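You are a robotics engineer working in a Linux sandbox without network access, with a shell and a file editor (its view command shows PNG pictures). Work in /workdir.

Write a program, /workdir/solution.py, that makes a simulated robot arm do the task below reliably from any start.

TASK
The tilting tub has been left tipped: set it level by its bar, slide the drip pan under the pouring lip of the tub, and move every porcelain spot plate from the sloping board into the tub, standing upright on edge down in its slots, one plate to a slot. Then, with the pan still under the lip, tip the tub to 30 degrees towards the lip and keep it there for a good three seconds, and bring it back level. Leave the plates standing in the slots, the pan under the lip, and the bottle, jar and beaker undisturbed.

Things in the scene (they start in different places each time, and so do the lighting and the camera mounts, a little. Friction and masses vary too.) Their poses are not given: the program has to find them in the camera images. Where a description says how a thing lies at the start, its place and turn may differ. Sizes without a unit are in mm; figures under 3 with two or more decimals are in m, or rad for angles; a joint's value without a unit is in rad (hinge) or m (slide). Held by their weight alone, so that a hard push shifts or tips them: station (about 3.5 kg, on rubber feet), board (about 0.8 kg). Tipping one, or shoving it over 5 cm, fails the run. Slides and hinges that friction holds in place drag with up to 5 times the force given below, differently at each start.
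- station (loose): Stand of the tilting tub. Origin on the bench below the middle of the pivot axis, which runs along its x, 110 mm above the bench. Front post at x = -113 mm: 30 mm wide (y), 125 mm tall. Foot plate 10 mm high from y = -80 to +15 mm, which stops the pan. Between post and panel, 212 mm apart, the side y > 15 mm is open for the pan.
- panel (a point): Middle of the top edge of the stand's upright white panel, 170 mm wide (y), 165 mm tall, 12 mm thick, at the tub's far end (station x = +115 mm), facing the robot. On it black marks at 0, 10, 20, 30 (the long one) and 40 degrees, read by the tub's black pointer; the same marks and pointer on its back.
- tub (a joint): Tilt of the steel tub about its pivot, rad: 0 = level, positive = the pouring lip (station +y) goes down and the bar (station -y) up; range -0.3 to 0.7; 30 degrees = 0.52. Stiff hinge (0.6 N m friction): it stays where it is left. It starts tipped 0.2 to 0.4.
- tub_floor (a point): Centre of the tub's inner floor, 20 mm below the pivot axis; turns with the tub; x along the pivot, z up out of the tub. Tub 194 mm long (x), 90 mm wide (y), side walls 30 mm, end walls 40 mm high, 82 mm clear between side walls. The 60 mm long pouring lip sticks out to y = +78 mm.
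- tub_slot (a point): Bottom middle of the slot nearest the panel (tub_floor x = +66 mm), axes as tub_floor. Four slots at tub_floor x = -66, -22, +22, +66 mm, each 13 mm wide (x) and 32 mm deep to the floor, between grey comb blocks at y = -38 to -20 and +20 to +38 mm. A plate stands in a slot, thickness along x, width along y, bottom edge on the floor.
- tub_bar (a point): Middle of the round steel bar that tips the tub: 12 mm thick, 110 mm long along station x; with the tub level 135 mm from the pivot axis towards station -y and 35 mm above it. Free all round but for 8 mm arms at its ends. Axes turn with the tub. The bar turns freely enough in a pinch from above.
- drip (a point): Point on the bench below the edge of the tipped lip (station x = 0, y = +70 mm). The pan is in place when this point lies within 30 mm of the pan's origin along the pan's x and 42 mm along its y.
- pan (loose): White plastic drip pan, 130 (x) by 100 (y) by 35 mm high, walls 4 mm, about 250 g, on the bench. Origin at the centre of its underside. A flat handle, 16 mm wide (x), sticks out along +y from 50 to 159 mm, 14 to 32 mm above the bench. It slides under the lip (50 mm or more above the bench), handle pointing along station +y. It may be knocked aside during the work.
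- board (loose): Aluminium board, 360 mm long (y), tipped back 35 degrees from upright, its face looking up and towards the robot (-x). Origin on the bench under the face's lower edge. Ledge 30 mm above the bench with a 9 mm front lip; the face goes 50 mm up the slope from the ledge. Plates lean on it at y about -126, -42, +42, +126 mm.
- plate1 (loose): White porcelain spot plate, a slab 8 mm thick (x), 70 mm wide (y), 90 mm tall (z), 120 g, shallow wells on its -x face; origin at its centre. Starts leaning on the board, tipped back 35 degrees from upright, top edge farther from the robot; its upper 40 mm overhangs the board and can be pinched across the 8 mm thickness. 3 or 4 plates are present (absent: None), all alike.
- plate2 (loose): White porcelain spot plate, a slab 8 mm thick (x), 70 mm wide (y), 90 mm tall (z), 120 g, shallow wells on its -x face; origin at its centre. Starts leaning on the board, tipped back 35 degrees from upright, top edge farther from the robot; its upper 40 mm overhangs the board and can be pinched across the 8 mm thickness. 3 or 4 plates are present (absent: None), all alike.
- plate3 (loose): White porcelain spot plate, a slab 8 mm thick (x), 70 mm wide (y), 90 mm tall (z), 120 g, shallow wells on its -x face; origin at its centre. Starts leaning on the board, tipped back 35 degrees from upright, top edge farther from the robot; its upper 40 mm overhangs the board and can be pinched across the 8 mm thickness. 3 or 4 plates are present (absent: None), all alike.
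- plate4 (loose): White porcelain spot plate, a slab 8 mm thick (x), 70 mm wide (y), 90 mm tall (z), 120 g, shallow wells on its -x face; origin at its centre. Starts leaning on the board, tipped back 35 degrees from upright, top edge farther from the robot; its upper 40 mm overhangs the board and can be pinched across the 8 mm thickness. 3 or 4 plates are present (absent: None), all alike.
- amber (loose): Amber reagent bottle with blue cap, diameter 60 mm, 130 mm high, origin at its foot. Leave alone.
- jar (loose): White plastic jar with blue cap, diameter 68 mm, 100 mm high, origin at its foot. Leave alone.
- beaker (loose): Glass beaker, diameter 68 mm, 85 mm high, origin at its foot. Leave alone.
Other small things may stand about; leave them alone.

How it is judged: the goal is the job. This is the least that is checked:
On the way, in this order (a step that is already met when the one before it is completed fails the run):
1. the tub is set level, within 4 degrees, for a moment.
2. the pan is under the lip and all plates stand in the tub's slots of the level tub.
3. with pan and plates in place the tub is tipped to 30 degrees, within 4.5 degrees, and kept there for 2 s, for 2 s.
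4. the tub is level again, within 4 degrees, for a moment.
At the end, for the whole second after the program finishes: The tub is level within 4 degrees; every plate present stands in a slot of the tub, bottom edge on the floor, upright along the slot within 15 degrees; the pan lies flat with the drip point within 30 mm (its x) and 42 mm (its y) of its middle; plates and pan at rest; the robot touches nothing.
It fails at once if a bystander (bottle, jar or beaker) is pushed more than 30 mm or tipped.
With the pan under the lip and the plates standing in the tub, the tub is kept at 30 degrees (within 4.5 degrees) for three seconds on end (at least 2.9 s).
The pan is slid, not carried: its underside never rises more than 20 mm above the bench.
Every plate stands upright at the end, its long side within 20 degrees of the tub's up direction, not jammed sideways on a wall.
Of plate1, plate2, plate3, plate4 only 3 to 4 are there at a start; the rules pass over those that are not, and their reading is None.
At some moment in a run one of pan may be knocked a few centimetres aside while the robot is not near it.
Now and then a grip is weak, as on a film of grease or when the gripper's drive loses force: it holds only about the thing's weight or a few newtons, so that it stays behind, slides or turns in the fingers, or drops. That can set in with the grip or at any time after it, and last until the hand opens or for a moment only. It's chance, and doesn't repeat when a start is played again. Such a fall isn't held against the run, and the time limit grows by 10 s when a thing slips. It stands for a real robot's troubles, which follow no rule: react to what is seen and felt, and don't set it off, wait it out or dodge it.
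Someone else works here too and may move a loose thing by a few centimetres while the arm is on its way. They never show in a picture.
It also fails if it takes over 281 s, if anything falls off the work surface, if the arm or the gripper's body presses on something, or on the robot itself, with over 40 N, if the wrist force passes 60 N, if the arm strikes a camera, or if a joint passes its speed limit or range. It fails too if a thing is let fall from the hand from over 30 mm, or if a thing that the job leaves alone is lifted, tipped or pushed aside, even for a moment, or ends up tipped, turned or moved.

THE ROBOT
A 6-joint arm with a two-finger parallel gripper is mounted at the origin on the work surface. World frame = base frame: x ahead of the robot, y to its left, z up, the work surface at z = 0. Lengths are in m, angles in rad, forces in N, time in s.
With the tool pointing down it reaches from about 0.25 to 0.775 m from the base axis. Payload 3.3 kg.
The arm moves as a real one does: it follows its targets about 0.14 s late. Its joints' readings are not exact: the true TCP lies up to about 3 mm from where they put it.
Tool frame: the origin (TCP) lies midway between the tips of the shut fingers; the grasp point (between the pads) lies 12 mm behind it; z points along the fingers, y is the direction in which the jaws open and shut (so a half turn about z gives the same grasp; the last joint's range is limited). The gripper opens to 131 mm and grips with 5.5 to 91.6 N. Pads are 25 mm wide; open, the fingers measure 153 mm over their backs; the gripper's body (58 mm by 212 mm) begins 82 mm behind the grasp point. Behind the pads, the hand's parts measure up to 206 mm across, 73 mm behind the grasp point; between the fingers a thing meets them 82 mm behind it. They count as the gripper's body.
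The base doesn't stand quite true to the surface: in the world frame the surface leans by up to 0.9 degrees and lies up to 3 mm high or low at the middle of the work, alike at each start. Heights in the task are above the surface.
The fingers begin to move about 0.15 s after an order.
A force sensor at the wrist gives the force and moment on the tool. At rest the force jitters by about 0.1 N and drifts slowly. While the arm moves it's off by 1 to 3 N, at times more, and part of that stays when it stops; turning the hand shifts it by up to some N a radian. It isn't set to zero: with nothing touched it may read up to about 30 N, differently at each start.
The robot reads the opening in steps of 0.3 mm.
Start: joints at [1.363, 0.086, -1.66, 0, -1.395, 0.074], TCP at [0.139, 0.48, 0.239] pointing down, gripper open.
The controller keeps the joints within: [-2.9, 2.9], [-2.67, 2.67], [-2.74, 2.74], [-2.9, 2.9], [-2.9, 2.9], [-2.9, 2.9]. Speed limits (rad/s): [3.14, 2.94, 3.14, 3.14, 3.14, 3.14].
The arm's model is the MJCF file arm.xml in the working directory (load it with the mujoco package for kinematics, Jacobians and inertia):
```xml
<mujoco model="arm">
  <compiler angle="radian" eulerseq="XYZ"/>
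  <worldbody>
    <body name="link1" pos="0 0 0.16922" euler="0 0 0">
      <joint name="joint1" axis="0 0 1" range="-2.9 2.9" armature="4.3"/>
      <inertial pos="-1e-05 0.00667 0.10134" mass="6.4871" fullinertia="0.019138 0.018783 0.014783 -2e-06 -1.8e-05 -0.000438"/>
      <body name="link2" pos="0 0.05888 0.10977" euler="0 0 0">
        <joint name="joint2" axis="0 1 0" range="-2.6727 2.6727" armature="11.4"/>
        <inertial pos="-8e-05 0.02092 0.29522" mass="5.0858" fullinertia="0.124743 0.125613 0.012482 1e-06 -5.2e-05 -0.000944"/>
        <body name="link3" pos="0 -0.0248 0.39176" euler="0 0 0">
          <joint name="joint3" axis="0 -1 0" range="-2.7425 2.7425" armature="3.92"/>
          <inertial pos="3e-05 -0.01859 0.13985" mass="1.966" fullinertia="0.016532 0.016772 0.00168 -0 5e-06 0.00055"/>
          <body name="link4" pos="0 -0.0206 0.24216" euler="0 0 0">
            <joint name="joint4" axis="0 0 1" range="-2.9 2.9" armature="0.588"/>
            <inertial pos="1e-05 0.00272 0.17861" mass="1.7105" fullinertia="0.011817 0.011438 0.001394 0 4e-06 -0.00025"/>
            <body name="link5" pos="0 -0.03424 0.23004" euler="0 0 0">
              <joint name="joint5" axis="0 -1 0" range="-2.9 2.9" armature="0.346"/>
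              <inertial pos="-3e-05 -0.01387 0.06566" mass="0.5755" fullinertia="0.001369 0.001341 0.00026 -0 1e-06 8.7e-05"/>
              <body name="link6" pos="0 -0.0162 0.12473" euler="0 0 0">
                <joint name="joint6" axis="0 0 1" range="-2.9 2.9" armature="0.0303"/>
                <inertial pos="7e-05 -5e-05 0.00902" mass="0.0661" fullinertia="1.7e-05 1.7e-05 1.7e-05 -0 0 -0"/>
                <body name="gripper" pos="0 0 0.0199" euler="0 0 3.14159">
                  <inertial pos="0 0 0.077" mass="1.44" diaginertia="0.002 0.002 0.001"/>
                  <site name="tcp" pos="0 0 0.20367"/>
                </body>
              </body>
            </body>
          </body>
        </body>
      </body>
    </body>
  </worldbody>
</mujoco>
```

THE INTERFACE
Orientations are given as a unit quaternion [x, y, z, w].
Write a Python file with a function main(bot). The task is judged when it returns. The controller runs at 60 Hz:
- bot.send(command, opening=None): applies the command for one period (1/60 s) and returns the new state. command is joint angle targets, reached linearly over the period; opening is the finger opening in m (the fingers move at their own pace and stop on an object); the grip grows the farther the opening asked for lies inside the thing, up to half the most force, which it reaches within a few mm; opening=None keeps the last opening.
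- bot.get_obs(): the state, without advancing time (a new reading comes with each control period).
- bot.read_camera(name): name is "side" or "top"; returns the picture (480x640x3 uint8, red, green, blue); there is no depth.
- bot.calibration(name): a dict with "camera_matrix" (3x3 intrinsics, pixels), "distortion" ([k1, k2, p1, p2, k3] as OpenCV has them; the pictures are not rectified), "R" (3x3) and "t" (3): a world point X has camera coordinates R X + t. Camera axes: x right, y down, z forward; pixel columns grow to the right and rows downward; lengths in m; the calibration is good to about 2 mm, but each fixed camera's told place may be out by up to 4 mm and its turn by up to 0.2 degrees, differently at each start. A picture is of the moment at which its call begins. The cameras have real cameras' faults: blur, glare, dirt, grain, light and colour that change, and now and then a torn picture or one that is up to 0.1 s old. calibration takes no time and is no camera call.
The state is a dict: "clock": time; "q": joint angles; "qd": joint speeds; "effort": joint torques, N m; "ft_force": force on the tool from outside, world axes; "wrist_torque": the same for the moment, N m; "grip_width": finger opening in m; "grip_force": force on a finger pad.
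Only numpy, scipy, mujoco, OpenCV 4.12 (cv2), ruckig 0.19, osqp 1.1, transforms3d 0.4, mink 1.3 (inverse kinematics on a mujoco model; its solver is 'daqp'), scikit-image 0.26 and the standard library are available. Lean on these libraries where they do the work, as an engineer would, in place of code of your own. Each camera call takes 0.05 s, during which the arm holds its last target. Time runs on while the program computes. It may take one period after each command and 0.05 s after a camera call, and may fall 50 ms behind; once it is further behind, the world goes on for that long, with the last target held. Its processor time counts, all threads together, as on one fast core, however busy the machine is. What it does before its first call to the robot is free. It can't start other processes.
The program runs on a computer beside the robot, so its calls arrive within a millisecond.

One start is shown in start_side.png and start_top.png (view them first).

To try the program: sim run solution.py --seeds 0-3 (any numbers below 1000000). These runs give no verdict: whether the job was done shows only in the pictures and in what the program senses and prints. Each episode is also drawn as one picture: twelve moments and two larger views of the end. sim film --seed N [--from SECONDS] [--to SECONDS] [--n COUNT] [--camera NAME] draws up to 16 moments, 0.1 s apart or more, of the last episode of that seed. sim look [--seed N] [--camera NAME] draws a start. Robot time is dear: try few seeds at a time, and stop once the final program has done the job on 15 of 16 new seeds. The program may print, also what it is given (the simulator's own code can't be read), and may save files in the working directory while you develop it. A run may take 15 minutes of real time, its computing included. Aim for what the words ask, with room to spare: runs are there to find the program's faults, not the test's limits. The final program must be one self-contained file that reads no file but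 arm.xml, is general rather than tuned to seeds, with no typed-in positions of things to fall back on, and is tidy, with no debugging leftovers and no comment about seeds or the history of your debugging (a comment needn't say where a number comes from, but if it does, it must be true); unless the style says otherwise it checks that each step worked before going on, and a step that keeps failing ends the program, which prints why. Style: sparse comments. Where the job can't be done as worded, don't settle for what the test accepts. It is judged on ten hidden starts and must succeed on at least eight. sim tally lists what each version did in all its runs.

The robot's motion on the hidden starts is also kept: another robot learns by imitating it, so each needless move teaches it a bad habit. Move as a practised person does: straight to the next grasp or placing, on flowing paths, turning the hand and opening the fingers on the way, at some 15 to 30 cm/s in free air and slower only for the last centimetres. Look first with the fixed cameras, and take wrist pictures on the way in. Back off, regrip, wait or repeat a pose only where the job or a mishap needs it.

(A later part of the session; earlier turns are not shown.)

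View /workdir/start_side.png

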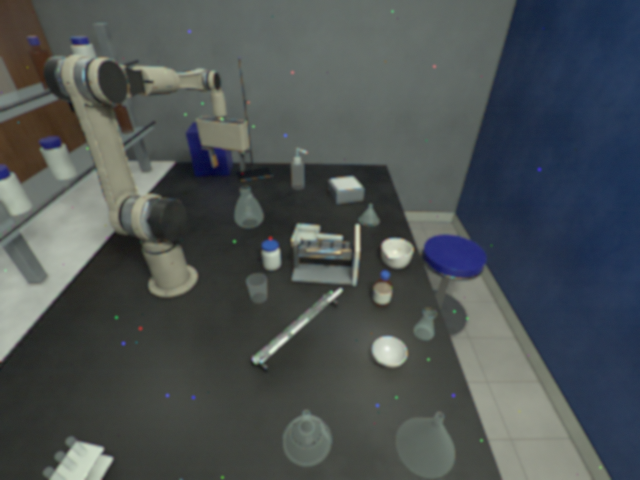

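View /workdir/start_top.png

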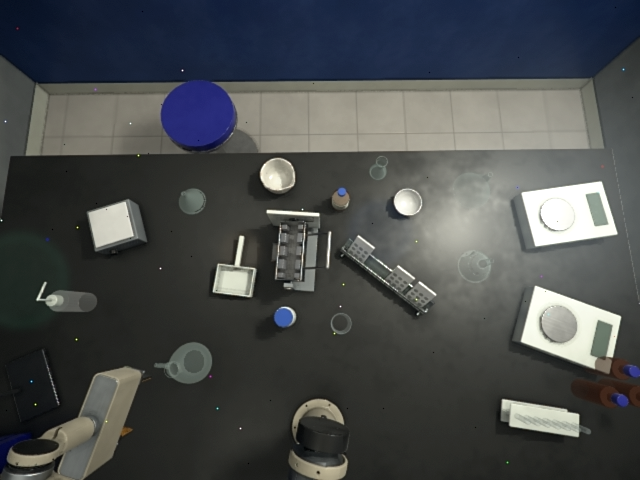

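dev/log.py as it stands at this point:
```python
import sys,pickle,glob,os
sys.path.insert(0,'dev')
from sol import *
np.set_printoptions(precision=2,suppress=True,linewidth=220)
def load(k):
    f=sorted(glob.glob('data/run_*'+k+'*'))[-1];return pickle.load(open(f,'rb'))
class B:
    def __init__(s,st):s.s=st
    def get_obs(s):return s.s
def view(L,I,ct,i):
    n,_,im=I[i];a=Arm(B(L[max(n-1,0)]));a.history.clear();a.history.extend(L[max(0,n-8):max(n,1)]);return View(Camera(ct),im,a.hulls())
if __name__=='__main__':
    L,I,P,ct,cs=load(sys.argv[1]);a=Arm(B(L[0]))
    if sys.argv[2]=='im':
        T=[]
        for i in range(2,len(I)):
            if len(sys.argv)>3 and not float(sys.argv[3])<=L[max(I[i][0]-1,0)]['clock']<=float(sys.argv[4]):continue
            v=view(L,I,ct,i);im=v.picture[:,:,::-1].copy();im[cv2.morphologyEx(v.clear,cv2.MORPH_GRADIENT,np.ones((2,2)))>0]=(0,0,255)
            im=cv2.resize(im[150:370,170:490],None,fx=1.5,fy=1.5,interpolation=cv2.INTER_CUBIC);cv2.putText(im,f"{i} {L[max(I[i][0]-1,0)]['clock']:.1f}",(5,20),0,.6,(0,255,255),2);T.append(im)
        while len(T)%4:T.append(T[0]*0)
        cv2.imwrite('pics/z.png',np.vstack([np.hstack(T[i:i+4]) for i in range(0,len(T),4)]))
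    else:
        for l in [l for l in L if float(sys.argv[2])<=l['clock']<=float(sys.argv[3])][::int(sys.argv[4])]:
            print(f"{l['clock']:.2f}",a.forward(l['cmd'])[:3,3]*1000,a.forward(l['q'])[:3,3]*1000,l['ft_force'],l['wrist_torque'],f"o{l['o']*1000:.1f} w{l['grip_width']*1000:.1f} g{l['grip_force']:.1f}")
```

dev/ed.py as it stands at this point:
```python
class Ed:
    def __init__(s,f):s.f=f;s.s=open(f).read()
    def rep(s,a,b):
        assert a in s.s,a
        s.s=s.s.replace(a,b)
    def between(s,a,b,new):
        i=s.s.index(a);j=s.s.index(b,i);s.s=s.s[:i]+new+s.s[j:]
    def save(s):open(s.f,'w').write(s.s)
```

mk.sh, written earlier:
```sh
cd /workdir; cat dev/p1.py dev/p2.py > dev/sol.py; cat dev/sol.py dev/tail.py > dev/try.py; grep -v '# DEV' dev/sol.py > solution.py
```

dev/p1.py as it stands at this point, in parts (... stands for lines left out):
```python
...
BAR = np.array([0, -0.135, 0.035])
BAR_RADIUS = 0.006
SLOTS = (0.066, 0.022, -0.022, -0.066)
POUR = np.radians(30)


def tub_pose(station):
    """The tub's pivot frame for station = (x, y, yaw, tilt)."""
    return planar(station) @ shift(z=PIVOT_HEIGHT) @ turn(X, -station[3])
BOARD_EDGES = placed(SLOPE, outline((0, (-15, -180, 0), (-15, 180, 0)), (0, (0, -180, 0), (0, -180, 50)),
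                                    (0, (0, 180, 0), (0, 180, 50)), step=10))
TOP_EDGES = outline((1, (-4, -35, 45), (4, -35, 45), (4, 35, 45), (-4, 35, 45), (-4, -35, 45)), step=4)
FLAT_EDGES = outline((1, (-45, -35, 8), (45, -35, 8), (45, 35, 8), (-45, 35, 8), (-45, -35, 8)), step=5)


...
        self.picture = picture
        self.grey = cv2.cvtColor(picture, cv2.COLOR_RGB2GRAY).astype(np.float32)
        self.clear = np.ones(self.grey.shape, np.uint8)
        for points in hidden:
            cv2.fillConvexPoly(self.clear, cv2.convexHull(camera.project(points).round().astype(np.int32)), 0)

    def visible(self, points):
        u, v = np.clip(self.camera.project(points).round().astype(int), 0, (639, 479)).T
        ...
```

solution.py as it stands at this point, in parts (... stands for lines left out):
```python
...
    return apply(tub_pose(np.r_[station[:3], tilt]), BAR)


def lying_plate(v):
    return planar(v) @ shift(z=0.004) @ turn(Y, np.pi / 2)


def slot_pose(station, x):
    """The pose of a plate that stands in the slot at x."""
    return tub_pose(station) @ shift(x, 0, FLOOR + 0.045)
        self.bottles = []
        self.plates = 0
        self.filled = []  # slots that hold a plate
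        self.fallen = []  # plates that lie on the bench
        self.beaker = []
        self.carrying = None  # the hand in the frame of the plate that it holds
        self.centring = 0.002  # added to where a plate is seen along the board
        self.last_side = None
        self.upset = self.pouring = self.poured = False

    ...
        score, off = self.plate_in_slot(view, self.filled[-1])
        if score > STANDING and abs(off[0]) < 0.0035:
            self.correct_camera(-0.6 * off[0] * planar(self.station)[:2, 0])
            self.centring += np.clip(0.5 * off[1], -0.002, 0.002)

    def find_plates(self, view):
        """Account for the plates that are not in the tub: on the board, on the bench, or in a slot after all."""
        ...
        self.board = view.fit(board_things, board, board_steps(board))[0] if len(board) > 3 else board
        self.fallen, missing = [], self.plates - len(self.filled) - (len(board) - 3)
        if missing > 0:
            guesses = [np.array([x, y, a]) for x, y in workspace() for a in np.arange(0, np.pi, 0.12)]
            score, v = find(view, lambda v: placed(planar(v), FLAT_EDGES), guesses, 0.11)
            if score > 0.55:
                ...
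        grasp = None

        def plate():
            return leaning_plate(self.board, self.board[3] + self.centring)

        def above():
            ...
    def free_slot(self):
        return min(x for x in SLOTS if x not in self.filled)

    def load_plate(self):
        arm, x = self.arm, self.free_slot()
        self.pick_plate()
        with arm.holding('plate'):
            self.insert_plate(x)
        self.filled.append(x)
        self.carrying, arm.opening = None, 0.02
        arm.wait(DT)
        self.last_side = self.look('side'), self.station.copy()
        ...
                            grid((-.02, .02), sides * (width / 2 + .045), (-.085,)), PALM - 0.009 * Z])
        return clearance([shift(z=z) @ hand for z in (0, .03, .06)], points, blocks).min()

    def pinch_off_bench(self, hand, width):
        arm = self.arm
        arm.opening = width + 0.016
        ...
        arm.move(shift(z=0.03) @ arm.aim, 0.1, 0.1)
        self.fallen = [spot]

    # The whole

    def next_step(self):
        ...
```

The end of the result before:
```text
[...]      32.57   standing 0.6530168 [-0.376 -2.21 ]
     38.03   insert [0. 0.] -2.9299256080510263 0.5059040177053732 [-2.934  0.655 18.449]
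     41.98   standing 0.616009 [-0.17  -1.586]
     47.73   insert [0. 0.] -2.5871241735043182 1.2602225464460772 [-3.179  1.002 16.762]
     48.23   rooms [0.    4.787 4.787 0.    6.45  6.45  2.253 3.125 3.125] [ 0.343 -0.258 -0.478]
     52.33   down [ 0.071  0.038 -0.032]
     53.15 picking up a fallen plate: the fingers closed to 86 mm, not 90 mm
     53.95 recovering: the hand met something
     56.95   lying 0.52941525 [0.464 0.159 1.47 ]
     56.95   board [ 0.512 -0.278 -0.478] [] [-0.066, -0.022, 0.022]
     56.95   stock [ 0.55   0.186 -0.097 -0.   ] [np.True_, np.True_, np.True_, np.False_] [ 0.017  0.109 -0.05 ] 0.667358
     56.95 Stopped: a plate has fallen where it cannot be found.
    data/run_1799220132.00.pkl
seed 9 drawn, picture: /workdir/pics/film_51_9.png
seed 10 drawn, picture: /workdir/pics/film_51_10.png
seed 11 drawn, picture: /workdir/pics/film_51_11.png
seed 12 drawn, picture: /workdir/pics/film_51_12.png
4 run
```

```bash
cd /workdir; python - <<'E'
import sys
sys.path.insert(0,'dev')
from log import *
T=[]
for k,tt in (('135.39',20.4),('135.39',62.2),('167.39',29.3),('111.21',28.7),('132.00',29.3),('132.00',57)):
    L,I,P,ct,cs=load(k)
    im=[im for n,c,im in I if c=='top' and L[max(n-1,0)]['clock']<tt+.05][-1]
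    T.append(cv2.resize(im[200:340,270:460,::-1],None,fx=3.4,fy=3.4,interpolation=cv2.INTER_CUBIC))
cv2.imwrite('pics/z.png',np.vstack([np.hstack(T[:3]),np.hstack(T[3:])]))
E
python dev/log.py 167.39 54 55.5 5; echo; python dev/log.py 135.39 58 59.3 5; echo;  python dev/log.py 132.00 17.9 18.6 3
```

View /workdir/pics/z.png

```text
54.01 [ 270.12 -232.78    6.72] [ 270.44 -232.77   12.12] [1.65 8.2  3.59] [-0.34  0.01  0.13] o86.0 w89.5 g45.8
54.09 [ 270.12 -232.78    5.13] [ 270.11 -232.58    8.56] [1.6  7.87 3.48] [-0.33  0.01  0.12] o86.0 w89.5 g45.8
54.17 [ 270.12 -232.78    3.62] [ 270.05 -232.56    6.28] [2.05 8.37 3.66] [-0.33  0.01  0.13] o86.0 w89.5 g45.8
54.26 [ 270.12 -232.78    2.1 ] [ 270.24 -232.68    4.72] [2.05 8.36 3.93] [-0.34  0.    0.13] o86.0 w89.5 g45.8
54.34 [ 270.12 -232.78    0.59] [ 270.38 -232.76    3.29] [1.68 8.6  3.73] [-0.34 -0.    0.13] o86.0 w89.5 g45.8
54.42 [ 270.12 -232.78   -0.92] [ 270.39 -232.75    1.76] [1.47 8.18 3.99] [-0.34 -0.    0.13] o86.0 w89.5 g45.8
54.51 [ 270.12 -232.78   -2.43] [ 270.34 -232.69    0.17] [1.62 8.11 4.4 ] [-0.32  0.03  0.14] o86.0 w89.5 g46.2
54.59 [ 270.34 -232.71    0.02] [ 270.35 -232.72   -0.06] [-4.94 18.16 62.98] [2.66 2.8  0.03] o106.0 w89.5 g66.6
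54.67 [ 270.34 -232.71    0.02] [ 270.34 -232.71   -0.06] [-3.58 16.96 60.79] [2.39 2.49 0.03] o106.0 w89.5 g66.0
54.76 [ 270.34 -232.71    0.02] [ 271.22 -233.31    0.09] [17.65  0.12 36.25] [-1.31 -2.2   0.05] o106.0 w92.1 g15.8
54.84 [ 270.34 -232.71    0.16] [ 274.53 -235.54    0.74] [12.83  0.97 19.48] [-1.56 -1.79  0.16] o106.0 w102.8 g7.6
54.92 [ 270.35 -232.72    1.85] [ 274.52 -235.53    0.75] [12.77  1.02 19.65] [-1.52 -1.68  0.17] o106.0 w105.3 g7.0
55.01 [ 270.37 -232.73    6.95] [ 274.38 -235.43    0.8 ] [ 8.75  3.37 12.47] [-1.01 -0.87  0.16] o106.0 w105.8 g3.0
55.09 [ 270.38 -232.74   14.53] [ 270.56 -232.91    2.12] [1.78 8.4  4.39] [-0.32 -0.    0.13] o106.0 w106.1 g0.0
55.17 [ 269.47 -232.22    3.6 ] [ 268.32 -231.53    6.68] [-0.04  8.05  6.18] [-0.22  0.12  0.13] o86.0 w106.1 g0.0
55.26 [ 269.47 -232.22    3.6 ] [ 268.73 -231.83    7.75] [1.92 8.06 5.97] [-0.32 -0.04  0.13] o86.0 w106.1 g0.0
55.34 [ 269.47 -232.22    3.6 ] [ 269.49 -232.29    6.09] [2.1  8.13 4.72] [-0.34 -0.05  0.13] o117.1 w94.9 g0.0
55.42 [ 269.47 -232.22    3.6 ] [ 269.54 -232.31    5.05] [ 0.76 12.51 41.64] [0.42 0.07 0.13] o117.1 w88.7 g45.8

58.00 [ 468.22 -263.39   -1.62] [ 468.34 -263.25    0.91] [-2.77 -2.05 -3.48] [ 0.05 -0.07  0.04] o106.0 w106.1 g0.0
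58.08 [ 468.33 -263.25    0.12] [ 468.3  -263.27    0.02] [-3.2   1.37 31.34] [ 2.05  1.3  -0.03] o106.0 w106.1 g17.4
58.17 [ 468.33 -263.25    0.17] [ 468.3  -263.27    0.02] [-3.    1.65 32.  ] [ 2.13  1.29 -0.03] o105.3 w106.1 g17.8
58.25 [ 468.32 -263.26    0.56] [ 468.3  -263.27    0.02] [-2.92  1.64 31.82] [ 2.12  1.29 -0.03] o102.0 w106.1 g17.8
58.33 [ 468.31 -263.26    1.07] [ 468.19 -263.17   -0.  ] [-7.35  6.43 36.13] [ 3.04  2.07 -0.16] o98.7 w105.6 g20.2
58.42 [ 468.31 -263.26    1.22] [ 467.86 -263.02   -0.01] [-8.4   8.16 34.38] [ 2.59  1.48 -0.06] o95.3 w103.0 g19.1
58.50 [ 468.31 -263.26    1.22] [ 467.82 -263.05   -0.  ] [-9.09  5.55 33.4 ] [ 1.95  1.55 -0.02] o92.0 w100.0 g18.6
58.58 [ 468.31 -263.26    1.22] [ 467.81 -263.05   -0.  ] [-9.35  5.05 33.36] [ 1.82  1.62 -0.02] o88.7 w96.6 g18.5
58.67 [ 468.31 -263.26    1.22] [ 467.81 -263.06   -0.  ] [-9.39  4.89 33.27] [ 1.78  1.61 -0.01] o86.0 w93.3 g18.5
58.75 [ 468.31 -263.26    1.22] [ 467.82 -263.05   -0.  ] [-9.37  4.87 33.14] [ 1.75  1.57 -0.  ] o86.0 w90.0 g18.4
58.83 [ 468.31 -263.26    1.22] [ 467.8  -263.04   -0.01] [-10.13   5.83  33.89] [1.85 1.67 0.  ] o86.0 w87.2 g19.9
58.92 [ 467.8  -263.04   -0.  ] [ 467.8  -263.04   -0.  ] [-9.26  5.15 32.97] [1.73 1.46 0.  ] o86.0 w86.4 g19.1
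59.00 [ 467.8  -263.04    0.51] [ 467.8  -263.04   -0.  ] [-9.2   5.06 32.93] [1.7  1.45 0.01] o86.0 w86.4 g19.1
59.08 [ 467.81 -263.05    3.53] [ 467.81 -263.05    0.  ] [-9.15  5.02 32.79] [1.69 1.44 0.  ] o86.0 w86.4 g19.1
59.17 [ 467.83 -263.06    9.98] [ 467.72 -263.      0.15] [-3.22  0.2  -0.92] [ 0.48 -0.01  0.01] o86.0 w86.2 g2.8
59.25 [ 467.83 -263.06   18.02] [ 466.52 -262.52    1.89] [-2.16 -2.01 -4.68] [ 0.03 -0.13  0.03] o86.0 w85.9 g0.0

17.91 [487.62 191.78 191.32] [488.16 191.13 199.32] [ 1.71  6.17 -2.42] [-0.27  0.04 -0.24] o6.0 w7.9 g40.4
17.96 [487.61 191.78 189.05] [487.97 191.23 196.35] [ 2.31  6.08 -1.99] [-0.28  0.04 -0.25] o6.0 w7.9 g40.4
18.01 [487.61 191.77 187.24] [487.79 191.32 193.51] [ 1.82  6.03 -2.31] [-0.26  0.05 -0.24] o6.0 w7.9 g40.4
18.06 [487.61 191.77 185.83] [487.65 191.39 190.94] [ 1.45  6.44 -2.74] [-0.28  0.04 -0.25] o6.0 w7.9 g40.4
18.11 [487.61 191.77 184.6 ] [487.54 191.46 188.76] [ 1.52  5.71 -3.1 ] [-0.27  0.03 -0.23] o6.0 w7.9 g40.4
18.16 [487.61 191.77 183.4 ] [487.49 191.52 187.  ] [ 1.72  6.01 -2.97] [-0.28  0.04 -0.25] o6.0 w7.9 g40.4
18.21 [487.61 191.77 182.2 ] [487.52 191.6  185.58] [ 1.67  6.26 -2.57] [-0.27  0.04 -0.23] o6.0 w7.9 g40.4
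18.26 [487.61 191.77 181.  ] [487.6  191.68 184.36] [ 1.88  6.36 -2.48] [-0.27  0.03 -0.25] o6.0 w7.9 g40.4
18.31 [487.61 191.77 179.8 ] [487.66 191.75 183.21] [ 1.89  6.54 -2.75] [-0.27  0.05 -0.23] o6.0 w7.9 g40.4
18.36 [487.61 191.77 178.59] [487.7  191.79 182.05] [ 1.81  6.4  -2.64] [-0.27  0.04 -0.24] o6.0 w7.9 g40.4
18.41 [487.61 191.77 177.28] [487.74 191.7  181.01] [1.15 5.26 1.58] [-0.48  0.2  -0.26] o6.0 w7.9 g40.4
18.46 [487.74 191.7  181.01] [487.75 191.58 180.08] [0.82 5.05 1.4 ] [-0.51  0.28 -0.27] o6.0 w7.9 g40.4
18.51 [487.74 191.7  181.04] [487.66 191.53 179.8 ] [1.48 5.29 0.85] [-0.48  0.11 -0.26] o6.0 w7.9 g40.4
18.56 [487.73 191.71 181.31] [487.67 191.54 179.8 ] [1.24 5.17 1.21] [-0.47  0.14 -0.27] o6.0 w7.9 g40.3
```

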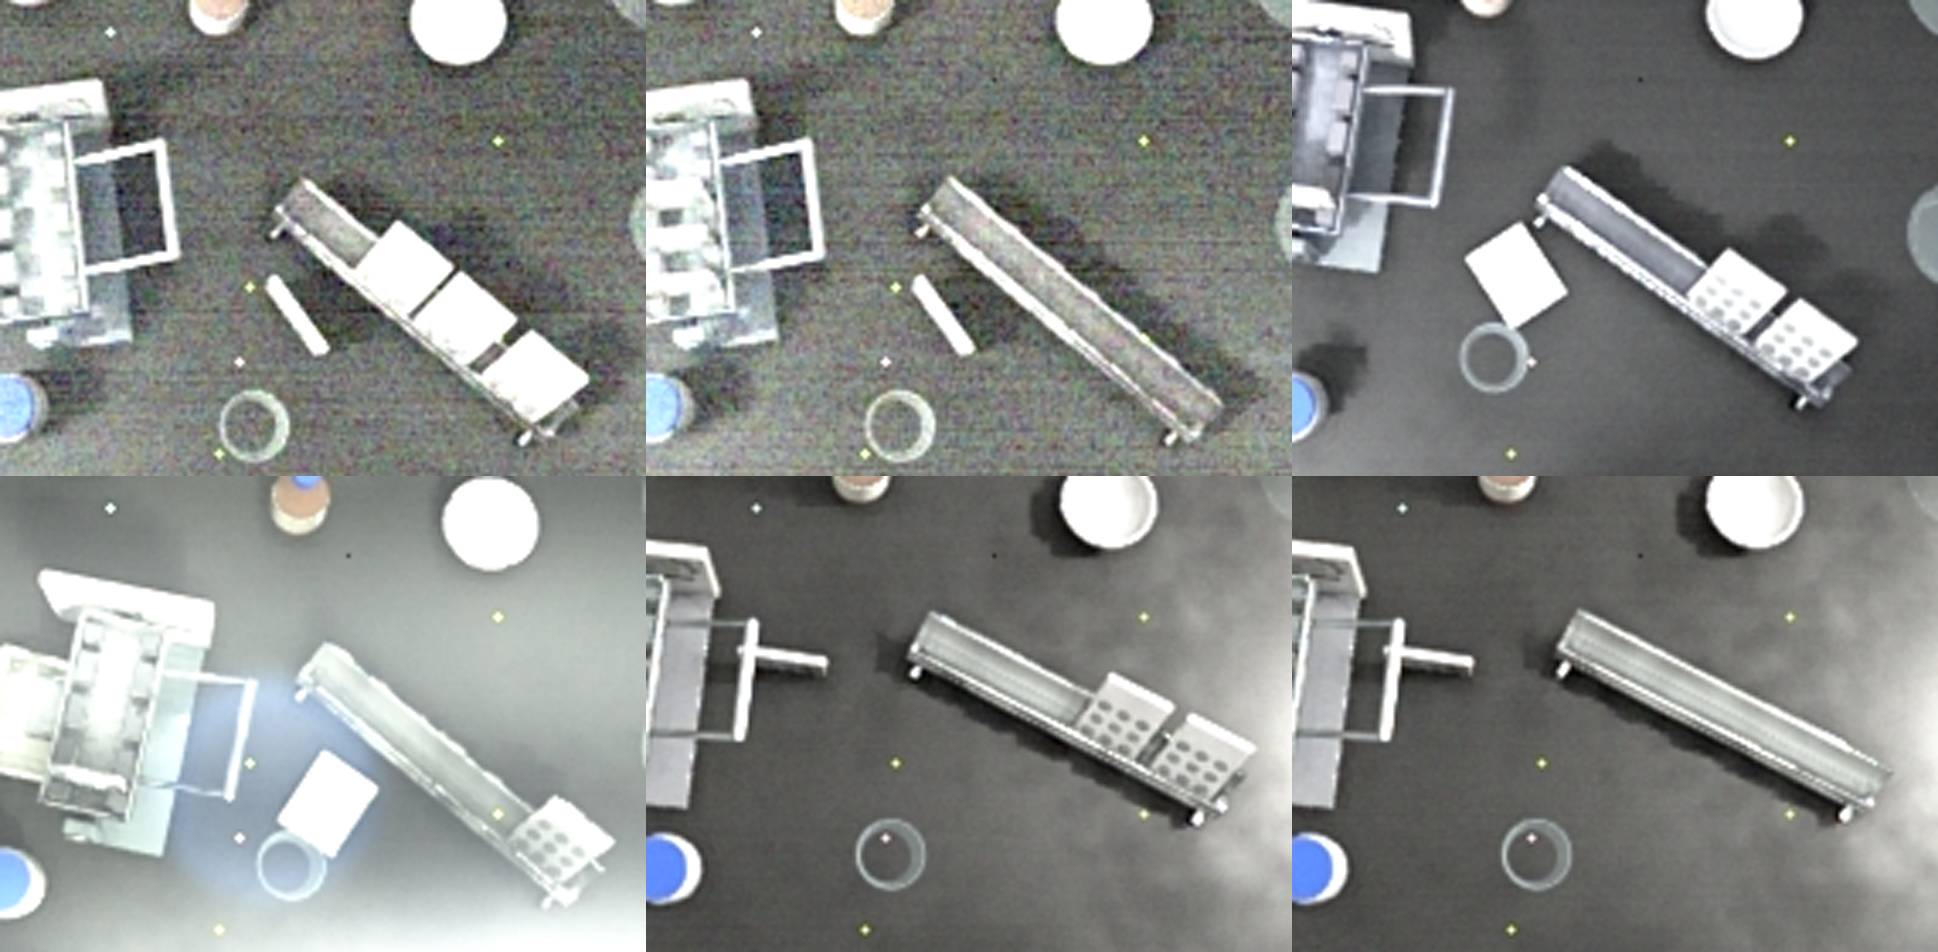

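```bash
cd /workdir; python - <<'E'
import sys;sys.path.insert(0,'dev')
from ed import Ed
e=Ed('dev/p1.py')
e.between("FLAT_EDGES =","\n\n\n# ---","")
e.s=e.s.replace("step=4)\n\n\n\n","step=4)\n\n\n")
e.rep("POUR = np.radians(30)\n","""POUR = np.radians(30)
# How a fallen plate can rest on the bench.
FLAT, UPRIGHT, SIDEWAYS = shift(z=0.004) @ turn(Y, np.pi / 2), shift(z=0.045), shift(z=0.035) @ turn(X, np.pi / 2)
""")
e.rep("""        for points in hidden:
            cv2.fillConvexPoly(self.clear, cv2.convexHull(camera.project(points).round().astype(np.int32)), 0)
""","""        self.hide(hidden)

    def hide(self, hulls):
        for points in hulls:
            cv2.fillConvexPoly(self.clear, cv2.convexHull(self.camera.project(points).round().astype(np.int32)), 0)
""")
e.s+='''

def fallen_plate(view):
    """The best match to a plate on the bench, whichever way it rests: (score, pose, rest)."""
    def match(rest):
        def edges(v):
            corners = apply(planar(v) @ rest, BLANK.corners[0])
            hull = cv2.convexHull(view.camera.project(corners).astype(np.float32), clockwise=True, returnPoints=False)
            return outline((1, *corners[[*hull[:, 0], hull[0, 0]]] / MM), step=5)

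        guesses = [np.array([x, y, a]) for x, y in workspace() if abs(y) < 0.5 for a in np.arange(0, np.pi, 0.13)]
        _, v = find(view, edges, guesses, 0.11)
        score, v = view.search(edges, around(v, (-.03, 0, .03)), 0.01)[0]
        return score, v, rest

    score, v, rest = max(map(match, (FLAT, UPRIGHT, SIDEWAYS)), key=lambda m: m[0])
    return score, view.fit(lambda v: [(BLANK, planar(v) @ rest)], v, np.array([.0015, .0015, .02]))[0], rest
'''
e.save()
e=Ed('dev/p2.py');rep=e.rep
e.between("def lying_plate","def slot_pose","")
e.between("            guesses = [np.array([x, y, a]) for x, y in workspace() for a in np.arange(0, np.pi, 0.12)]","        print('  board'",'''            in_slot = self.slot_looks_full(view, self.free_slot())
            self.beaker = beaker(view)
            known = self.loaded_station(self.station) + board_things(self.board) + pan_things(self.pan)
            view.hide([box for shape, T in known for box in apply(T, shape.corners)])
            score, v, self.rest = fallen_plate(view)
            print('  lying', score, v, self.rest[2, 3])  # DEV
            if score > 0.5:
                self.fallen = [v]
            elif in_slot:
                self.filled.append(self.free_slot())
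''')
rep("        self.fallen = []  # plates that lie on the bench\n","        self.fallen, self.rest = [], FLAT  # where a plate has fallen, and how it rests\n")
rep("""        print('  stock', self.station, [self.slot_looks_full(view, x) for x in SLOTS[::-1]], self.pan_offset(), view.search(pan_edges, [self.pan], 0.004)[0][0])  # DEV
""","""        print('  stock', self.station, [int(self.slot_looks_full(view, x)) for x in SLOTS[::-1]], self.pan_offset())  # DEV
""")
rep('''    def load_plate(self):
        arm, x = self.arm, self.free_slot()
        self.pick_plate()
''','''    def load_plate(self):
        self.pick_plate()
        self.stand_in_tub()

    def stand_in_tub(self):
        arm, x = self.arm, self.free_slot()
''')
e.between("    def pinch_off_bench","    # The whole",'''    def roomiest(self, options):
        """Of the options (hand, width, ...), the first that has ample room, or else the one with most."""
        rooms = [min(0.01, self.room_on_bench(hand, width)) * (abs(twist(hand)) < 2.4) for hand, width, *_ in options]
        print('  rooms', np.array(rooms) * 1000)  # DEV
        return options[np.argmax(rooms)] if max(rooms) > 0.003 else None

    def lift_off_bench(self, hand, width):
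        arm = self.arm
        arm.opening = width + 0.018
        self.travel(shift(z=0.06) @ hand)
        with arm.feeling(4):
            arm.move(shift(z=0.012) @ hand, GRASP_SPEED, 0.015)
            arm.move(hand, 0.012, 0.012)
            arm.settle()
        arm.pinch(width, 0.003)
        with arm.holding('plate'):
            arm.move(shift(z=0.07) @ arm.aim, 0.1, 0.1)

    def recover_standing(self, v):
        """A plate on its edge goes straight into the tub, the hand swung round if it stands sideways."""
        if self.rest is UPRIGHT:
            ways = [(UPRIGHT, shift(z=0.027) @ turn(X, roll)) for roll in (0, 0.5, -0.5)]
        else:
            ways = [(SIDEWAYS @ turn(Z, flip), shift(0, 0.016 * side, 0.027) @ turn(X, -0.8 * side))
                    for flip, side in ((0, 1), (np.pi, -1))]
        grasps = [(rest, at @ shift(z=-0.012) @ DOWN) for rest, at in ways]
        choice = self.roomiest([(planar(v + (0, 0, a)) @ rest @ grasp, 0.008, grasp)
                                for rest, grasp in grasps for a in (0, np.pi)])
        if choice is None:
            raise Failure('there is no room to take hold of the fallen plate')
        self.lift_off_bench(*choice[:2])
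        self.carrying = choice[2]
        self.stand_in_tub()

    def recover_flat(self, v):
        """A flat plate is taken by its edges and leant on the board; one that is hemmed in is first moved."""
        def slanting(end, lean):
            return planar(end) @ shift(0.017, 0, 0.0015 + 0.0125 * np.sin(lean)) @ turn(Y, lean) @ ACROSS, 0.07, end

        v[2] = self.board[2] + wrap(2 * (v[2] - self.board[2])) / 2
        choice = self.roomiest([slanting(v + (0, 0, a), lean) for a in (0, np.pi) for lean in (0.5, 0.3)])
        if choice is not None:
            hand, width, end = choice
            self.lift_off_bench(hand, width)
            self.carrying = inv(planar(end) @ FLAT) @ hand
            self.regroup()
            return
        grasps = [(shift(x, y, 0.0015) @ turn(Z, a) @ DOWN, width) for d in (0, -.015, .015, -.028, .028)
                  for x, y, a, width in ((1.3 * d, 0, -np.pi / 2, 0.07), (0, d, 0, 0.09), (0, d, np.pi, 0.09))]
        choice = self.roomiest([(planar(v) @ grasp, width, grasp) for grasp, width in grasps])
        if choice is None:
            raise Failure('there is no room to take hold of the fallen plate')
        hand, width, grasp = choice
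        spots = [np.r_[apply(planar(self.board), (x, y, 0))[:2], self.board[2]]
                 for x in (-.13, -.16) for y in (-.06, -.11, -.16, -.21)]
        spot = max(spots, key=lambda s: min(0.04, self.room_on_bench(*slanting(s, 0.5)[:2]), np.hypot(*s[:2]) - 0.28))
        arm, down = self.arm, shift(z=0.002) @ planar(spot) @ grasp
        self.lift_off_bench(hand, width)
        with arm.holding('plate'):
            self.travel(shift(z=0.04) @ down, inv(FLAT) @ grasp)
            arm.touch(4, (shift(z=0.008) @ down, GRASP_SPEED, 0.012), (down, 0.012, 0.012))
        arm.release(width + 0.018)
        arm.move(shift(z=0.03) @ arm.aim, 0.1, 0.1)
        self.fallen = [spot]

    def recover_plate(self):
        if not self.fallen:
            raise Failure('a plate has fallen where it cannot be found')
        (self.recover_flat if self.rest is FLAT else self.recover_standing)(self.fallen.pop())

''')
rep("        self.centring = 0.002  # added to where a plate is seen along the board\n","")
rep("            self.centring += np.clip(0.5 * off[1], -0.002, 0.002)\n","")
rep(" + self.centring","")
e.save()
E
sh dev/mk.sh
cat > dev/r.py <<'E'
import sys,time
sys.path.insert(0,'dev')
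from log import *
for k,tt in (('135.39',20.4),('135.39',62.2),('167.39',29.3),('111.21',28.7),('132.00',29.3),('132.00',57),('862.09',51.6),('923.14',41.6),('852.17',40.3),('167.39',68.7),('750.20',54.5),('079.48',61.2)):
    L,I,P,ct,cs=load(k);st,pan,b=[p[:3] for t,p in P if isinstance(p[0],np.ndarray)][0];st=st.copy();st[3]=0
    i=[i for i,(n,c,im) in enumerate(I) if c=='top' and L[max(n-1,0)]['clock']<tt+.05][-1];v=view(L,I,ct,i)
    st=v.fit(station_things,v.search(station_edges,[st],.04)[0][1],STATION_STEPS)[0];pan=v.search(pan_edges,around(st[:3]+(0,.08,0),(-.1,-.05,0,.05)),.07)[0][1]
    b=v.search(board_edges,[b],.015)[0][1];b=np.r_[b[:3],plates_along(v,b)]
    v.hide([box for s,T in station_things(st)+board_things(b)+pan_things(pan) for box in apply(T,s.corners)])
    t=time.time();s,p,r=fallen_plate(v);print(k,tt,round(s,2),p.round(3),r[2,3],time.time()-t)
E
python dev/r.py
cat > dev/t4.py <<'E'

_ins=Job.insert_plate
def ins(j,x):
    _ins(j,x);arm=j.arm;T=shift(z=.012)@arm.here;arm.move(T,.03);arm.settle();S=planar(j.station)[:3,:3];o=[]
    for ax,r in ((0,.008),(1,.014)):
        e=[]
        for s in (1,-1):
            try:
                with arm.feeling(1.6): arm.move(pose(S[:,ax]*s*r)@T,.008,.008);arm.settle()
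            except Contact: pass
            e.append((arm.here-T)[:3,3]@S[:,ax]*1000);arm.move(T,.02);arm.settle();arm.wait(.3)
        o.append((round(-(e[0]+e[1])/2,1),round(e[0]-e[1],1)))
    print('TRUE off,range',*[f'{a}/{b}' for a,b in o]);arm.move(shift(z=-.011)@T,.015);arm.settle()
Job.insert_plate=ins
def stop(j,pour): raise Failure('x')
Job.turn_tub=stop
E
cat dev/try.py dev/t4.py > dev/try4.py;  sim run dev/try4.py --seeds 13-16 | grep "seed\|TRUE\|standing\|insert\|miss\|ups\|:"
```

```text
135.39 20.4 0.75 [ 0.45 -0.14  2.14] 0.035 0.8254976272583008
135.39 62.2 0.74 [ 0.45 -0.14  2.15] 0.035 0.8287909030914307
167.39 29.3 0.78 [ 0.47 -0.08  0.61] 0.004 0.8690266609191895
111.21 28.7 0.65 [ 0.44 -0.17  2.6 ] 0.004 0.8310489654541016
132.00 29.3 0.57 [0.58 0.02 3.05] 0.035 0.8353033065795898
132.00 57 0.57 [0.58 0.02 3.06] 0.035 0.8219285011291504
862.09 51.6 0.53 [ 0.39 -0.1   0.41] 0.045 0.8289532661437988
923.14 41.6 0.78 [ 0.4  -0.18  0.61] 0.004 0.8287949562072754
852.17 40.3 0.71 [ 0.44 -0.18  1.26] 0.004 0.829622745513916
167.39 68.7 0.53 [ 0.49 -0.29  2.55] 0.045 0.8180243968963623
750.20 54.5 0.5 [ 0.77 -0.36  3.07] 0.004 0.8157241344451904
079.48 61.2 0.5 [ 0.73 -0.06  0.6 ] 0.045 0.8675541877746582
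seed 13: ran (84.71 s, 0.51 s of it while the program computed)
  peaks (forces smoothed over 0.04 s; joint_speed as a share of its limit): {'wrist_N': 16.99, 'joint_speed': 0.59}; upsets: ['station was moved 32 mm at 3.0 s', 'pan knocked at 65.9 s']
  printed:
      8.93   pan miss -4.330869203732947 [ 0.863  4.74  -4.004] 0.5565217391304348 0.79824924
     11.56   pan miss 7.00560806936255 [ 7.283 -9.569  0.206] 0.782608695652174 0.70274913
     19.77   insert [0. 0.] -1.09812606307505 -11.331989672349888 [-0.22   0.223  3.34 ]
     30.62 TRUE off,range 1.5/4.6 -0.0/27.8
     34.54   standing 0.64403445 [1.008 1.529]
     39.01   insert [0. 0.] -0.25126693645374787 1.031899883946465 [-2.556  1.353 17.941]
     46.92 TRUE off,range 1.2/4.4 1.8/12.3
     51.12   standing 0.613675 [0.624 2.89 ]
     56.02   insert [0. 0.] -0.6829907115091793 2.062078511701311 [-3.013  0.935 16.796]
     63.94 TRUE off,range 1.0/4.4 2.1/12.2
     68.49   standing 0.66636026 [0.349 3.003]
     73.76   insert [0. 0.] -1.0457635404720056 3.177326459344535 [-2.673  0.639 15.156]
     81.64 TRUE off,range 0.8/4.2 1.8/12.3
     83.29 Stopped: x.
seed 14: ran (126.14 s, 0.94 s of it while the program computed)
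  peaks (forces smoothed over 0.04 s; joint_speed as a share of its limit): {'wrist_N': 47.05, 'joint_speed': 0.6}; upsets: ['pan knocked at 21.6 s']
  printed:
      8.60   pan miss -1.9953834845955636 [-1.338  2.041 -5.115] 0.5652173913043478 0.8074918
     10.95   pan miss 10.801804870046107 [ 14.014 -17.983   5.432] 0.391304347826087 0.5527061
     18.90   insert [0. 0.] 26.035327068297697 1.4082372113827806 [-5.091  1.114 33.235]
     31.93 TRUE off,range -0.0/16.0 -0.0/27.9
     36.45   standing 0.71367913 [-6.514 15.666]
     40.58   insert [0. 0.] 27.604114944026676 2.7603412818660846 [-5.312  0.899 28.043]
     41.88   insert [ 0. -5.] 27.374797922066012 1.3231621465791148 [-6.528 -1.851 52.561]
     43.17   insert [  0. -10.] 27.395805415547898 -2.5056734411651607 [-6.98  -0.536 55.116]
     44.43   insert [ 0. -5.] 27.376454898003054 -0.5422414268745988 [-5.286 -1.612 53.473]
     45.72   insert [0. 0.] 27.329601741439696 3.7646522262415965 [-5.493 -2.607 47.835]
     47.00   insert [ 0. -5.] 27.364458278138464 -0.7703251459224879 [-7.141  0.364 53.492]
     48.27   insert [0. 0.] 27.31528144715542 2.1271466712160705 [-5.541 -0.786 51.148]
     49.55   insert [ 0. -5.] 27.368613129537312 0.8810836215530661 [-6.51  -1.548 53.668]
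     50.52 loading plate 2: it would not go into its slot
     60.03   standing 0.6575792 [-6.659 15.768]
     64.08   insert [0. 0.] 26.193580101109504 0.8050778495096246 [-4.736  1.326 31.253]
     77.13 TRUE off,range -0.0/16.0 -0.0/27.9
     81.88   standing 0.67661375 [-4.657 15.897]
     86.35   insert [0. 0.] 27.89710913586127 1.7975268161271447 [-4.631  0.952 25.321]
     87.65   insert [ 0. -5.] 27.724034349806637 -0.8690328405713522 [-5.201 -0.926 46.254]
     88.92   insert [0. 0.] 27.642773991161302 1.9648142528682282 [-4.77  -2.396 46.809]
     90.20   insert [ 0. -5.] 27.711817189685906 -2.6659229065521246 [-5.384 -0.189 47.123]
     91.47   insert [0. 0.] 27.641522763154374 1.4127587100498091 [-5.067 -0.831 45.764]
     92.75   insert [ 0. -5.] 27.71664541564106 -1.9813688009982264 [-5.501 -0.459 47.354]
     94.02   insert [0. 0.] 27.63976203959606 1.7032008901836504 [-4.66  -2.153 46.704]
     95.30   insert [ 0. -5.] 27.712980876259675 -1.9184058868110168 [-5.329 -0.5   47.235]
     96.25 loading plate 3: it would not go into its slot
    105.80   standing 0.7099677 [-4.643 15.371]
    109.93   insert [0. 0.] 26.30202046680305 1.032971008297483 [-4.283  1.324 28.078]
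    122.98 TRUE off,range -0.0/16.0 -0.0/27.9
    124.63 Stopped: x.
seed 15: ran (72.7 s, 0.55 s of it while the program computed)
  peaks (forces smoothed over 0.04 s; joint_speed as a share of its limit): {'wrist_N': 17.33, 'joint_speed': 0.6}; upsets: ['pan knocked at 31.6 s']
  printed:
      8.43   pan miss -2.098750146312303 [ -0.363   2.45  -14.009] 0.4956521739130435 0.8326396
     10.72   pan miss -1.0220644299075414 [ -2.688 -24.971  19.905] 0.4 0.6013297
     18.80   insert [0. 0.] 31.1893190516897 -6.615178803631549 [-2.086  0.318  0.549]
     20.83   insert [-3.5  0. ] 0.2867386265147098 15.175853992770344 [-1.689 -2.249 17.885]
     28.77 TRUE off,range -1.0/4.8 1.0/12.2
     33.42   standing 0.6274878 [-0.901  0.221]
     38.60   insert [0. 0.] -2.007006441486825 2.893390859870999 [-3.267  0.95  18.049]
     46.62 TRUE off,range -0.2/4.6 1.4/12.2
     51.48   standing 0.54233354 [-0.208 -0.879]
     56.88   insert [0. 0.] -1.5490131982934252 1.621958519195533 [-2.329  0.895 16.596]
     64.87 TRUE off,range -0.1/4.5 2.0/12.2
     69.40   pan miss -0.7683515864141136 [-0.24   4.703  2.171] 0.782608695652174 0.78361166
     70.78   pan miss -0.4679791297050878 [ -0.847  -0.011 -11.358] 0.782608695652174 0.82804626
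     71.28 Stopped: x.
seed 16: ran (84.7 s, 0.58 s of it while the program computed)
  peaks (forces smoothed over 0.04 s; joint_speed as a share of its limit): {'wrist_N': 18.89, 'joint_speed': 0.58}; upsets: ['station was moved 20 mm at 3.2 s']
  printed:
      9.32   pan miss 6.042897193045532 [ -0.548  -4.459 -13.511] 0.5565217391304348 0.67288655
     12.15   pan miss -1.7683439782643764 [ -2.852   3.763 -18.429] 0.782608695652174 0.80731165
     20.57   insert [0. 0.] -1.6358822740004386 -1.0360026276092538 [-2.593  1.48  20.034]
     28.50 TRUE off,range 0.5/4.5 2.8/12.3
     32.73   standing 0.6882729 [0.249 3.385]
     37.58   insert [0. 0.] -1.600125740487568 -2.8953825306382184 [-2.441  1.621 18.863]
     45.55 TRUE off,range 0.3/4.5 2.4/12.3
     50.05   standing 0.6737838 [-0.009  1.906]
     55.28   insert [0. 0.] -1.6841561784452785 -3.1655642607418972 [-2.355  1.376 16.518]
     63.22 TRUE off,range 0.2/4.4 2.4/12.4
     68.07   standing 0.63813794 [-0.074  3.778]
     73.67   insert [0. 0.] -1.6763683982701227 -2.5139209027753715 [-2.079  0.913 14.749]
     81.62 TRUE off,range 0.3/4.5 2.2/12.3
     83.27 Stopped: x.
seed 13 drawn, picture: /workdir/pics/film_55_13.png
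seed 14 drawn, picture: /workdir/pics/film_55_14.png
seed 15 drawn, picture: /workdir/pics/film_55_15.png
seed 16 drawn, picture: /workdir/pics/film_55_16.png
```

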